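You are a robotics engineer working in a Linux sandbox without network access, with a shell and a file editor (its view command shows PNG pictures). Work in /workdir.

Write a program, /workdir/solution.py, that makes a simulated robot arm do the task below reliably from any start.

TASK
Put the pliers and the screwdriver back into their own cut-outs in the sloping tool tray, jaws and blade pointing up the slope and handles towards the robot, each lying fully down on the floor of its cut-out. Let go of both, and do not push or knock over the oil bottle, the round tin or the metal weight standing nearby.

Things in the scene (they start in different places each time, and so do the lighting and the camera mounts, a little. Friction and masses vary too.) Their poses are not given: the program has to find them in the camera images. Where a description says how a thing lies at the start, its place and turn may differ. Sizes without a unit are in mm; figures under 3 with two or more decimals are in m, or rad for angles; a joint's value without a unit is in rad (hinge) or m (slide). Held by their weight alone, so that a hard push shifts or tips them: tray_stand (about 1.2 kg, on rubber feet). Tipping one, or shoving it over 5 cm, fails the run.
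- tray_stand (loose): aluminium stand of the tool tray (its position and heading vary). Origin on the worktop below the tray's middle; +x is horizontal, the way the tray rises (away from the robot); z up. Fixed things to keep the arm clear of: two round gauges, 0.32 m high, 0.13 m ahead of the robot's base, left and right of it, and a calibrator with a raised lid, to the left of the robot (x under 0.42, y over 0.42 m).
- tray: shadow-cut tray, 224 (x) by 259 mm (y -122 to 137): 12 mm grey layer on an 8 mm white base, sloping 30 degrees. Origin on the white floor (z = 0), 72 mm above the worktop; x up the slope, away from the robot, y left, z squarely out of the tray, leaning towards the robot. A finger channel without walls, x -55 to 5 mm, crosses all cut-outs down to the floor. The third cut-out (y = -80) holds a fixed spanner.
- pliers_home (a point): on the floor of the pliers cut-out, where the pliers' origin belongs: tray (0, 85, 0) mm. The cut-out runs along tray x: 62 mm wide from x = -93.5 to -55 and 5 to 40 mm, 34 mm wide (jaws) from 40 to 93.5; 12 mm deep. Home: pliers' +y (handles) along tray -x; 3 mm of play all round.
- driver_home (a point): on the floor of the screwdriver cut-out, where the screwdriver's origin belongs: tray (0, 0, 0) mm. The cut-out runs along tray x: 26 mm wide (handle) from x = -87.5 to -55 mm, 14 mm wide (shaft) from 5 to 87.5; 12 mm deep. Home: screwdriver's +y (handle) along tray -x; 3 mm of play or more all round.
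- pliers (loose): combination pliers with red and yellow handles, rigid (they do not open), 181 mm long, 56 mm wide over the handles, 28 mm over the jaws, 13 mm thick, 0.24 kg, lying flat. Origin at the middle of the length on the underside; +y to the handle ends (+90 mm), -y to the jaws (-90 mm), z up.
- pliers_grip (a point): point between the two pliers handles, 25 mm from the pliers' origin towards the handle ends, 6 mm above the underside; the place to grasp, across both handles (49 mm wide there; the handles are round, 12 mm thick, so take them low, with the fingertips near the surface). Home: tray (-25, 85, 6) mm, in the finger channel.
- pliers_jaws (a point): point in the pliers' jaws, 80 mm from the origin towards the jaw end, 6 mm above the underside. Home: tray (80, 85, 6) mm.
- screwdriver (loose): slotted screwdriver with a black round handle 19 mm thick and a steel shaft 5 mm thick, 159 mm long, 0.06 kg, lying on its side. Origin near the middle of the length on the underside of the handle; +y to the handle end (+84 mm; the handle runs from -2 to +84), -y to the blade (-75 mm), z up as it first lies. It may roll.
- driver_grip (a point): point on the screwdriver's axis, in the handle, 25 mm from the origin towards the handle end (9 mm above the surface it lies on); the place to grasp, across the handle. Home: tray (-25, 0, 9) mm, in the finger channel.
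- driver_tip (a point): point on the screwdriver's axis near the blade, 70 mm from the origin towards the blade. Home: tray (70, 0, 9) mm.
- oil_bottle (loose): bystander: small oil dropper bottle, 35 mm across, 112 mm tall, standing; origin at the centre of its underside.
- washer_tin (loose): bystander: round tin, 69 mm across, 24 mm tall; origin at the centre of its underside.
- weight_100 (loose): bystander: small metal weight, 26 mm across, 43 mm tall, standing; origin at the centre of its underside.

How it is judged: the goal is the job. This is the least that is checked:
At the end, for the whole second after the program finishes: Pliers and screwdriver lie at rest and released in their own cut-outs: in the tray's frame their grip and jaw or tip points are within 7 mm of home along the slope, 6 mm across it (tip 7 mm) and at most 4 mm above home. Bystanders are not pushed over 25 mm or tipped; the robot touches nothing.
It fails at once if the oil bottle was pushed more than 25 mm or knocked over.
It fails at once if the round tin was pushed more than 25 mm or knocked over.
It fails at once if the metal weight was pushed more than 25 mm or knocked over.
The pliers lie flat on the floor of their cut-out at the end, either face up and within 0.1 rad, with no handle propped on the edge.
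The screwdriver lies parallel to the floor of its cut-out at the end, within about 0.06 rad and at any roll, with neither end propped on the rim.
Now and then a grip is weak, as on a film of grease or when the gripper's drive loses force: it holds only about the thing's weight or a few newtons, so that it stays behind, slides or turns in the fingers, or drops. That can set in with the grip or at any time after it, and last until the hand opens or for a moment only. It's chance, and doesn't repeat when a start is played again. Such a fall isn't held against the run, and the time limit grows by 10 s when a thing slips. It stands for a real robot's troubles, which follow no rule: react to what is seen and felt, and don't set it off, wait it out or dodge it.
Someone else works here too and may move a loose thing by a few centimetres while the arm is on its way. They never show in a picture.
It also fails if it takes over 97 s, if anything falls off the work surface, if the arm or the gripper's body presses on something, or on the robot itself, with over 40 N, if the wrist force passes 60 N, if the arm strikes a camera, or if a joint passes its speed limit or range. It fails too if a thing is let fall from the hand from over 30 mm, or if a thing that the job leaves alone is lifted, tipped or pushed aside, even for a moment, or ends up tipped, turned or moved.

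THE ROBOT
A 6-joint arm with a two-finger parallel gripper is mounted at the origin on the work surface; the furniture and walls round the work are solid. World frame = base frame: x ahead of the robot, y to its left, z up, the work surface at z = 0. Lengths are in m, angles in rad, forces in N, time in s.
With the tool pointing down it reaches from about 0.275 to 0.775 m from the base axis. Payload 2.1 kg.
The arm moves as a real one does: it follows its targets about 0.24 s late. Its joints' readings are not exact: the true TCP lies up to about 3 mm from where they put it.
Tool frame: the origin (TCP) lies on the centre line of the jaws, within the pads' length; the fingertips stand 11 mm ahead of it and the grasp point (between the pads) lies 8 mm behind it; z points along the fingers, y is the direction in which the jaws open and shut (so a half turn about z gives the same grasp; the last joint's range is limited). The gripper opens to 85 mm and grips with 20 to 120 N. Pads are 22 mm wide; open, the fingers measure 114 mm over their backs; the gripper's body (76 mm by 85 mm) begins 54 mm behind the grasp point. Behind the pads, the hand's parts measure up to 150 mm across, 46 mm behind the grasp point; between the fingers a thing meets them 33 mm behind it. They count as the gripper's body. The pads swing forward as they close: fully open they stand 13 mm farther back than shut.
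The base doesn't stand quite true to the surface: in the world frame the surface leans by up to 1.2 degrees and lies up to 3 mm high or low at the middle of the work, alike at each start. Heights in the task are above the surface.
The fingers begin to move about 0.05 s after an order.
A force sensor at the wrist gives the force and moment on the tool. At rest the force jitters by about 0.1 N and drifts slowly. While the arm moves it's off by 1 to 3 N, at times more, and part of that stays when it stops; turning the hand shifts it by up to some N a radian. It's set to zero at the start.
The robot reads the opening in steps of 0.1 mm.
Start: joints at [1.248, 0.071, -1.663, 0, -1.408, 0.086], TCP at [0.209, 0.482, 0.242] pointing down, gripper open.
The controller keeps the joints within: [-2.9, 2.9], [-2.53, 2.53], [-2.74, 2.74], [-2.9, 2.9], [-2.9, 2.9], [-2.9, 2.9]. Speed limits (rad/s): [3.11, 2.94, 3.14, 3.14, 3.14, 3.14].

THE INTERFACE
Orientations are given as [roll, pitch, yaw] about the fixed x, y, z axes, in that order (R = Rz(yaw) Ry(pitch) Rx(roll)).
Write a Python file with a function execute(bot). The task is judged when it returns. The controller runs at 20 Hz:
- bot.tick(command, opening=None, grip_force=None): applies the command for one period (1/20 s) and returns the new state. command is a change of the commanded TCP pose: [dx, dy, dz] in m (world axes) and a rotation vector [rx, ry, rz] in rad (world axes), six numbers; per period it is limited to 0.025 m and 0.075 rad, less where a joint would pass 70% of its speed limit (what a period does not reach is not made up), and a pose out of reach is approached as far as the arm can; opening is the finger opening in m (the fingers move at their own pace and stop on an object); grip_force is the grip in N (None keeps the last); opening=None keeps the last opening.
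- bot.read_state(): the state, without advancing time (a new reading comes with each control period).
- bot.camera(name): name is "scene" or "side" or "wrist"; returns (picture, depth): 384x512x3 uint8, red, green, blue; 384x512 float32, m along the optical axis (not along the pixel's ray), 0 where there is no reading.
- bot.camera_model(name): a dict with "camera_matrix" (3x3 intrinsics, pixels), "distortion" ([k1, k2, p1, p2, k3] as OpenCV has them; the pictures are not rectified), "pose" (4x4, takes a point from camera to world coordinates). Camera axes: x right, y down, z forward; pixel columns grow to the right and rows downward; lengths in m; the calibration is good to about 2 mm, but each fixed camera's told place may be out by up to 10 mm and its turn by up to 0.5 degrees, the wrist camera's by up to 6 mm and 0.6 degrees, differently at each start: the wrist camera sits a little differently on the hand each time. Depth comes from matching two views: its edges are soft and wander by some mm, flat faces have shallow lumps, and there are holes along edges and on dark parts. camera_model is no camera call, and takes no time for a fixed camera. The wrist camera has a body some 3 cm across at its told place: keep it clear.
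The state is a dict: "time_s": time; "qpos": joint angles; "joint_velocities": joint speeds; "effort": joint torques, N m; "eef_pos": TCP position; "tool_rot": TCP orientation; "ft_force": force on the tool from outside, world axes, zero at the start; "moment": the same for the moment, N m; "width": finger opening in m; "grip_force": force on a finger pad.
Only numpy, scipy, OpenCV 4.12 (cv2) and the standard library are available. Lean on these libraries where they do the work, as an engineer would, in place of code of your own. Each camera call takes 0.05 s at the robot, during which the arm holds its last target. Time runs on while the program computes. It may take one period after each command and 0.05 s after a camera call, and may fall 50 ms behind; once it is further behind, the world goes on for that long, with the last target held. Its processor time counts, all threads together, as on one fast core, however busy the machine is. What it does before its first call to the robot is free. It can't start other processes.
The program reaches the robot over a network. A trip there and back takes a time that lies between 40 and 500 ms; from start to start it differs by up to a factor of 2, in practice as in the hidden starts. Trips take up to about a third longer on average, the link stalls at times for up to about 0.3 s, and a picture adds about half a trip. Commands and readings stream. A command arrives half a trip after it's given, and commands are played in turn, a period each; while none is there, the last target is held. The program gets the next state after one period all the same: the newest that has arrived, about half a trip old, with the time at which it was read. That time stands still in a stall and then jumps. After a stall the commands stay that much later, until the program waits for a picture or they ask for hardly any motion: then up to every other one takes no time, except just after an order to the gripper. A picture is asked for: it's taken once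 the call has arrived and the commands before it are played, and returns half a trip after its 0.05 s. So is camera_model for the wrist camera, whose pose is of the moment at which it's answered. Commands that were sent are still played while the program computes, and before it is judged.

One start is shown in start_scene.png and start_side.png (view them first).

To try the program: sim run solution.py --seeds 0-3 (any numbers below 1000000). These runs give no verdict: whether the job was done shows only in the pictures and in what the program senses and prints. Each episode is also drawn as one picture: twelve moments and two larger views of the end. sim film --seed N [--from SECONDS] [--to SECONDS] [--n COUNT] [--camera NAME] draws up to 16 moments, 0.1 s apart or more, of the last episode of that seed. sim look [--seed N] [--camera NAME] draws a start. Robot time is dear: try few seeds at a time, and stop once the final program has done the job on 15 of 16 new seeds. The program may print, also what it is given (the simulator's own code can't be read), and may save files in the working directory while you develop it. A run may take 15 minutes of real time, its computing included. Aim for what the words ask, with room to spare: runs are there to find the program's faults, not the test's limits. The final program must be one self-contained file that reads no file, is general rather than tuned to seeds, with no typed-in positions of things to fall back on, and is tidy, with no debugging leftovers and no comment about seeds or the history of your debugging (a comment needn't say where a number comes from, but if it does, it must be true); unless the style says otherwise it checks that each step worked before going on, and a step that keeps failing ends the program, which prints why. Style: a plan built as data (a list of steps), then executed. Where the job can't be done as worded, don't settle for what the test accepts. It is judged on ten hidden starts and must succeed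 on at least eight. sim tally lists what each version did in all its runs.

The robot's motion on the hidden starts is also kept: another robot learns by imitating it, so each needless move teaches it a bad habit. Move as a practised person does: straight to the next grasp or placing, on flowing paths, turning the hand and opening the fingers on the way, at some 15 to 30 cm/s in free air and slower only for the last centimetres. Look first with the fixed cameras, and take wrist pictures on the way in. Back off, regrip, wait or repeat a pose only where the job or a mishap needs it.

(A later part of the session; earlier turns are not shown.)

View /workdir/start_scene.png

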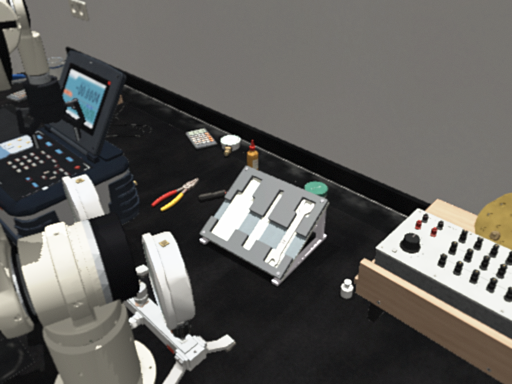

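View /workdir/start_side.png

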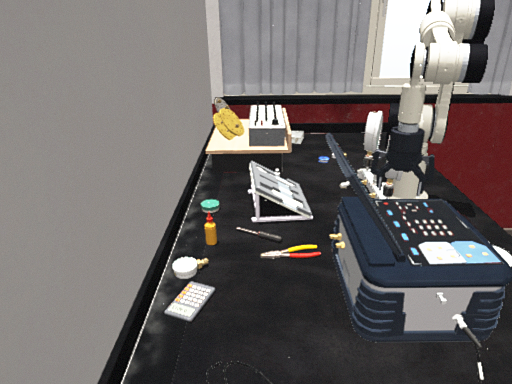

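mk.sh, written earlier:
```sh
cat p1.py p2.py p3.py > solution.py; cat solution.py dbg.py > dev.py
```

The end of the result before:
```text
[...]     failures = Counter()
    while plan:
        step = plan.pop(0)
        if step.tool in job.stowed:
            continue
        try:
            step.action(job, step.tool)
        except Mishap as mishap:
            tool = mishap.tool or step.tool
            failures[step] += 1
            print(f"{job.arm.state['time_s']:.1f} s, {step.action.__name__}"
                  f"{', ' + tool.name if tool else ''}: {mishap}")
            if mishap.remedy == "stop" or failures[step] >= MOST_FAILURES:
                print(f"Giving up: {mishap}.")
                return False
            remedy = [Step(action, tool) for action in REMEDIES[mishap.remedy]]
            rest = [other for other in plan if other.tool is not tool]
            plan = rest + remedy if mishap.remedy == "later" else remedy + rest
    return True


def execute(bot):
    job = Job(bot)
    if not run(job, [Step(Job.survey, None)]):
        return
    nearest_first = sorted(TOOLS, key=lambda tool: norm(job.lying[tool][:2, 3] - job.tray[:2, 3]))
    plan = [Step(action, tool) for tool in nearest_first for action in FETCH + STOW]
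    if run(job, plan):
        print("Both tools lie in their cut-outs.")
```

```bash
cd /workdir; python - <<'E'
def rep(s,a,b):
    assert s.count(a)>=1,a
    return s.replace(a,b)
s=open('p1.py').read()
s=rep(s,"DEG = np.pi / 180\n","DEG = np.pi / 180\nUP = np.array([0.0, 0, 1])\n")
s=rep(s,"fit_plane(local, np.array([0.0, 0, 1]), 3 * MM)","fit_plane(local, UP, 3 * MM)")
s=rep(s,"self.picture, self.lens, self.camera = picture, lens, camera","self.lens, self.camera = lens, camera")
s=rep(s,'''"""One picture with its depth, as world points."""''','''"""One picture with its depth: world points, and how bright and how red or yellow each is."""''')
s=rep(s,"the pads swing on 57.5 mm links.","the pads swing forward as they close.")
s=rep(s," & (view.points[..., 0] > 0.45) & (view.points[..., 1] < 0.42)"," & (view.points[..., 0] > 0.45)")
s=rep(s,'''        height, paint, steel = (np.float32(a) for a in draw(*np.meshgrid(axis, axis)))
        self.height = height * np.float32(MM)
        self.top = float(self.height.max())
        self.levels = []
        for blur in self.BLURS:
            soft = cv2.GaussianBlur(self.height, None, blur / self.CELL)''','''        height, paint, steel = (np.float32(a) for a in draw(*np.meshgrid(axis, axis)))
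        height *= MM
        self.top = float(height.max())
        self.levels = []                    # height and its slopes, from blurred to sharp
        for blur in self.BLURS:
            soft = cv2.GaussianBlur(height, None, blur / self.CELL)''')
s=rep(s,'''    def blank_hand(self, hand, width):
''','''    def blank_hand(self, hand, width):
        """Disregard the pixels that show the gripper."""
''')
s=rep(s,'''    """Correct the camera's told place on the hand by the bright side strips of the pads."""''','''    """Correct the camera's told place on the hand by the bright side strips of the pads.

    Returns the corrected frame and the contrast along the strips' edges.
    """''')
s=rep(s,'''def in_work_area(points):
''','''def in_work_area(points):
    """Mask of the points over the open part of the worktop."""
''')
s=rep(s,'''    """Best match of a shape lying on the xy plane of `base`, near its origin and heading."""''','''    """Best match of a shape lying on the xy plane of `base`, near its origin and heading.

    The picture is redrawn as seen squarely from above, and correlated with each template.
    """''')
s=rep(s,'''            hit, grazed = (eye''','''            # A ray meets the shape either where it ends, or where it passes the rim.
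            hit, grazed = (eye''')
s=rep(s,"            frame = frame @ pose(*step[:3], *step[:2:-1])","            frame = frame @ pose(*step[:3], yaw=step[5], pitch=step[4], roll=step[3])")
s=rep(s,"        free = [0, 1, 5] if level is shape.levels[0] else [0, 1, 2, 4, 5] + [3] * free_roll","        free = [0, 1, 5] if level is shape.levels[0] else [0, 1, 2, 4, 5] + ([3] if free_roll else [])")
s=rep(s,"    for level, blur in zip(shape.levels, shape.BLURS):\n","    # Robust Gauss-Newton steps in (x, y, z, roll, pitch, yaw), at first only within the plane.\n    for level, blur in zip(shape.levels, shape.BLURS):\n")
s=rep(s,"table @ pose(0.52, 0.25), 0.28, np.pi)","table @ pose(*WORK_MIDDLE), WORK_REACH, np.pi)")
s=rep(s,"class Lens:","WORK_MIDDLE, WORK_REACH = (0.52, 0.25), 0.28        # the square that is searched for tools\n\n\nclass Lens:")
open('p1.py','w').write(s)

s=open('p2.py').read()
s=rep(s,'''    @property
    def frame(self):
        return pose(*self.target)

''','')
s=rep(s,"    up = np.array([0.0, 0, 1])\n","");s=rep(s,"np.cross(up,","np.cross(UP,");s=rep(s,"shoulder_z * up","shoulder_z * UP");s=rep(s,"np.sin(rise) * up","np.sin(rise) * UP")
s=rep(s,'''def arm_balls''','''def block_distance(block, points):
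    return box_distance(apply(inv(block.frame), points), block.half_size) - block.rounding


def arm_balls''')
s=rep(s,'''    room = [(box_distance(apply(inv(block.frame), centres), block.half_size) - radii).min(axis=1) - block.rounding
            for block in blocks]
''','''    room = [(block_distance(block, centres) - radii).min(axis=1) for block in blocks]
''')
s=rep(s,'''the centres of 47 mm balls that fill''','''the centres of balls that fill''')
s=rep(s,"MOST_ELBOW_BEND = 2.66\n","ARM_RADIUS = 0.047\nCAMERA_PLACE = (0.082, 0.0, 0.131)      # on the hand\nMOST_ELBOW_BEND = 2.66\n")
s=rep(s,"[(0, 0, z, 0.047) for z in np.linspace(0.095, 0.275, 6)] + [(0.082, 0, 0.131, 0.02)]","[(0, 0, z, ARM_RADIUS) for z in np.linspace(0.095, 0.275, 6)] + [(*CAMERA_PLACE, 0.02)]")
s=rep(s,"arm.shape[1], 0.047)","arm.shape[1], ARM_RADIUS)");s=rep(s,"np.float32([0.082, 0, 0.131])","np.float32(CAMERA_PLACE)")
s=rep(s,"    for _ in range(4):\n        motor /=","    for _ in range(4):          # the hand hangs to one side of the forearm, along the wrist motor's axis\n        motor /=")
s=rep(s,'''    probes = path(np.zeros(8), 30)[:, :3]
    at_ends = room(np.array([start, goal]))
    wanted = np.minimum(np.r_[margins, 0.03], np.minimum(*(
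        at_end + 0.3 * norm(probes - end[:3], axis=1, keepdims=True) for at_end, end in zip(at_ends, (start, goal)))))
''','''    # Near its ends the path cannot have much more room than the ends themselves.
    direct, ends = np.zeros(8), np.array([start, goal])
    at_ends = room(ends)
    from_ends = norm(path(direct, 30)[:, :3] - ends[:, None, :3], axis=2, keepdims=True)
    wanted = np.minimum(np.r_[margins, 0.03], (at_ends[:, None] + 0.3 * from_ends).min(axis=0))
''')
s=rep(s,'''    if shortfall(np.zeros(8)).max() < 2 * MM and is_clear(np.zeros(8)):
        return path(np.zeros(8), 200)''','''    if shortfall(direct).max() < 2 * MM and is_clear(direct):
        return path(direct, 200)''')
s=rep(s,"    def path(detour, count):\n","    def path(detour, count):                # detour: x, y, z and lean, for both middle points\n")
s=rep(s,'''    def open(self, opening):
        self.set_gripper(opening)
        for _ in range(30):
            self.wait(1)
            if self.state["width"] > opening - 3 * MM:
                return
''','''    def open(self, opening):
        self.set_gripper(opening)
        self.wait(1)
        self.see_open()

    def see_open(self):
        """Wait until the fingers have the opening that was ordered; returns whether they do."""
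        for _ in range(30):
            if self.state["width"] > self.opening - 3 * MM:
                return True
            self.wait(1)
        return False
''')
open('p2.py','w').write(s)

s=open('p3.py').read()
s=rep(s,"UP = np.array([0.0, 0, 1])\n","")
s=rep(s,"BUMP_FORCE = 20.0\n","WAY_OUT = 0.055          # straight rise from a grasp or a placing\nBUMP_FORCE = 10.0        # in free air\nPRESS_FORCE = 20.0       # where a light touch is to be expected\n")
s=s.replace("0.055 * normal","WAY_OUT * normal").replace("0.055 * UP","WAY_OUT * UP")
s=rep(s,"np.array([0, 0, 0.05])","WAY_OUT * UP")
s=rep(s,'''        self.arm.wait(settle, watch)
''','''        self.arm.wait(settle, watch)
        self.arm.arrive(9 * MM, watch)
''')
s=rep(s,'''        limit = max(bump, norm(self.arm.force - self.free_force) + 10)
        weak_since = None

        def watch():
            nonlocal weak_since
            state = self.arm.state
            if norm(self.arm.force - self.free_force) > limit:
                self.arm.yield_to_contact()
                raise Mishap("the hand bumped into something", remedy)
''','''        limit, weak_since = np.inf, None

        def watch():
            nonlocal limit, weak_since
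            state, load = self.arm.state, norm(self.arm.force - self.free_force)
            if load > limit:
                self.arm.yield_to_contact()
                raise Mishap("the hand bumped into something", remedy)
            # The squeeze of a fresh grip presses the tool down, until it is lifted.
            pressing = holding and load > 4 and limit > 1.5 * bump
            limit = min(limit, max(load, bump) + PRESS_FORCE if pressing else max(load + 5, bump))
''')
s=rep(s,'''5, self.guard("lost"))''','''5,
                     self.guard("lost", bump=PRESS_FORCE))''')
s=rep(s,'''3,
                     self.guard("doubt", holding=True))''','''3,
                     self.guard("doubt", holding=True, bump=PRESS_FORCE))''')
s=rep(s,'''creep=15 * MM,
                        watch=self.guard("lost"))''','''creep=15 * MM,
                        watch=self.guard("lost", bump=PRESS_FORCE))''')
s=rep(s,'self.guard("lost", bump=10.0)','self.guard("lost")')
s=rep(s,'watch = self.guard("stop", holding=True)','watch = self.guard("doubt", holding=True)')
s=rep(s,'''        self.travel(shifted(arc[0], 0.012 * UP), arrive=0.04 * UP, tool=tool, watch=self.guard("stop", holding=True))''','''        self.travel(shifted(arc[0], 0.012 * UP), 0.04 * UP, tool, self.guard("slipped", holding=True))''')
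s=rep(s,'''        if self.arm.state["width"] < self.grip.width + 8 * MM:''','''        if not self.arm.see_open():''')
s=rep(s,'''        self.way_out = WAY_OUT * UP
        self.arm.set_gripper(0.0, force=20.0)
        self.arm.follow(path''','''        beneath = path[-1, :3] - 0.03 * UP
        if min(block_distance(block, beneath) for block in self.ground_blocks()) > 0:
            raise Mishap("there is no room to lower it here", "askew")
        self.way_out = WAY_OUT * UP
        self.arm.set_gripper(0.0, force=20.0)
        self.arm.follow(path''')
s=rep(s,'''        in_tool = inv(self.held)
        room = clearances((self.home(tool) @ in_tool)[None], hand_balls(self.grip.width), FIXTURES).min()
        if not fits_channel(in_tool, self.grip.width) or lowest_pad(in_tool, self.grip.width) < -4 * MM or room < 8 * MM:''','''        in_tool, width = inv(self.held), self.grip.width
        room = clearances((self.home(tool) @ in_tool)[None], hand_balls(width), FIXTURES).min()
        if not fits_channel(in_tool, width) or lowest_pad(in_tool, width) < -4 * MM or room < 8 * MM:''')
s=rep(s,'''            above = np.array([expected @ pose(z=LOOK_HEIGHT + extra) @ grip.frame for extra in np.arange(0, 0.13, 0.01)])''','''            above = np.array([expected @ pose(z=z) @ grip.frame for z in np.arange(LOOK_HEIGHT, 0.2, 0.01)])''')
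a=s.index("    def lookouts(");b=s.index("    def lower(")
s=s[:a]+'''    def find(self, tool):
        """Look for a tool that fell or was moved: from here, from higher up, then round the tray."""
        if self.arm.opening == 0:
            self.arm.open(max(self.arm.state["width"] + 12 * MM, GRIPS[tool][0].opening))
        self.back_out()
        if self.spot(tool):
            return
        for x, y, _ in (self.arm.target[:3], *apply(self.tray, [(-0.12, 0.06, 0), (0, 0.32, 0), (0.12, 0, 0)])):
            by_lid = y > 0.25
            lookout = pose(max(x, 0.48 if by_lid else 0.36), y, 0.21, pitch=8 * DEG if by_lid else 0)
            self.travel(lookout, watch=self.guard("lost"))
            if self.spot(tool):
                return
        raise Mishap("it is nowhere to be seen", "stop")

'''+s[b:]
s=rep(s,'''    def measure_held(''','''    def spot(self, tool):
        """Search a whole wrist picture for a tool, on the worktop and on the tray; returns whether it is there."""
        view, tray_seen = self.look()
        solid = above_supports(view, self.table, self.tray if tray_seen else None)
        bases = [self.table @ pose(*self.arm.target[:2])] + ([self.tray @ pose(z=6 * MM)] if tray_seen else [])
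        fits = [find_tool(tool, view, solid, base, reach=0.26, turn=np.pi) for base in bases]
        fits = [fit for fit in fits if is_good(fit) and fit.coverage > 0.5]
        if fits:
            self.note_lying(tool, max(fits, key=lambda fit: fit.agreement).frame)
        return bool(fits)

    def measure_held(''')
# keep the helper with the other moving helpers
a=s.index("    def roomy_spot(");b=s.index("    def put_down(");rs=s[a:b];s=s[:a]+s[b:]
s=rep(s,"    def travel(",rs+"    def travel(")
s=rep(s,"    def look_again(self, tool):","    def look_again(self, tool):") 
a=s.index("    def look_again(");b=s.index("    def seat(");la=s[a:b];s=s[:a]+s[b:]
s=rep(s,"    def find(self, tool):","    # ---- steps that put a mishap right\n\n"+la+"    def find(self, tool):")
s=rep(s,"        if step.tool in job.stowed:\n","        if step.tool in job.stowed and step.action is not Job.inspect:\n")
s=rep(s,'''    nearest_first = sorted(TOOLS, key=lambda tool: norm(job.lying[tool][:2, 3] - job.tray[:2, 3]))
    plan = [Step(action, tool) for tool in nearest_first for action in FETCH + STOW]
    if run(job, plan):
''','''    if run(job, make_plan(job)):
''')
s=rep(s,'''def run(job, plan):''','''def make_plan(job):
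    """The tool nearer to the tray goes first, so that neither is carried over the other where it lies."""
    order = sorted(TOOLS, key=lambda tool: norm(job.lying[tool][:2, 3] - job.tray[:2, 3]))
    return [Step(action, tool) for tool in order for action in FETCH + STOW]


def run(job, plan):''')
s=rep(s,"REMEDIES = {",'# What replaces a tool\'s remaining steps after a mishap; "later" goes to the end of the plan.\nREMEDIES = {')
s=rep(s,'''    def note_lying(self, tool, frame):
''','''    def note_lying(self, tool, frame):
        """Remember where a tool lies; one that fell into its own cut-out is done with."""
''')
s=rep(s,'''    def go_down(self, goal, normal, settle, watch):
''','''    def go_down(self, goal, normal, settle, watch):
        """Come in along `normal`, and give the arm `settle` periods to catch up."""
''')
s=rep(s,'"""Go down round the handle, aiming','"""Go down round the tool, aiming');s=rep(s,"feel that they hold the handle firmly","feel that they hold the tool firmly");s=rep(s,"did not close on the handle","did not close on it")
open('p3.py','w').write(s)
E
python - <<'E'
s=open('/workdir/p3.py').read()
a=s.index("        limit, weak_since = np.inf, None");b=s.index("            if not holding:")
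s=s[:a]+'''        limit, weak_since = np.inf, None

        def watch():
            nonlocal limit, weak_since
            state, load = self.arm.state, norm(self.arm.force - self.free_force)
            if load > limit:
                self.arm.yield_to_contact()
                raise Mishap("the hand bumped into something", remedy)
            limit = min(limit, max(bump, 2.5 * load, 0 if lifted() else 2 * PRESS_FORCE))
'''+s[b:]
s=s.replace('''        limit, weak_since = np.inf, None

        def watch():
            nonlocal limit, weak_since
            state, load = self.arm.state, norm(self.arm.force - self.free_force)
            if load > limit:
                self.arm.yield_to_contact()
                raise Mishap("the hand bumped into something", remedy)
            limit = min(limit, max(bump, 2.5 * load, 0 if lifted() else 2 * PRESS_FORCE))
''','''        start, weak_since = self.arm.target[:3], None

        def watch():
            nonlocal weak_since
            state = self.arm.state
            pressing = holding and norm(state["eef_pos"] - start) < 5 * MM
            if norm(self.arm.force - self.free_force) > (SQUEEZE_FORCE if pressing else bump):
                self.arm.yield_to_contact()
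                raise Mishap("the hand bumped into something", remedy)
''')
s=s.replace("WEAK_FORCE = 12.0 ","SQUEEZE_FORCE = 40.0     # until a tool is lifted, as the closing pads press it down\nWEAK_FORCE = 12.0 ")
open('/workdir/p3.py','w').write(s)
E
sh mk.sh; awk 'length>120' solution.py; python -m pyflakes solution.py 2>&1 | head; sed -n '/def guard/,/return watch/p' solution.py; OMP_NUM_THREADS=1 python pt.py
```

```text
    def guard(self, remedy, holding=False, bump=BUMP_FORCE):
        """A watch for bumps, and for a failing grip on the tool that is held."""
        start, weak_since = self.arm.target[:3], None

        def watch():
            nonlocal weak_since
            state = self.arm.state
            pressing = holding and norm(state["eef_pos"] - start) < 5 * MM
            if norm(self.arm.force - self.free_force) > (SQUEEZE_FORCE if pressing else bump):
                self.arm.yield_to_contact()
                raise Mishap("the hand bumped into something", remedy)
            if not holding:
                return
            if state["width"] < 0.65 * self.grip.width:
                raise Mishap("it slipped in the fingers", "slipped")
            weak = state["grip_force"] < WEAK_FORCE
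            weak_since = (weak_since or state["time_s"]) if weak else None
            over_tray = abs(apply(inv(self.tray), self.arm.target[:3])[1]) < 0.18
            if weak and state["time_s"] - weak_since > 0.12 and not over_tray:
                raise Mishap("the grip has gone weak", "slipped")
        return watch
Counter({'seats': 243, 'reloc': 10}) [0.09072818 0.12697455 0.17463994]
[[0.00958172 0.12       0.02401836]
 [0.01648586 1.         0.06658583]
 [0.0253784  1.1804188  0.13362314]
 [0.07048012 1.73818709 0.27712135]
 [0.17305187 2.08994125 0.36163753]]
```

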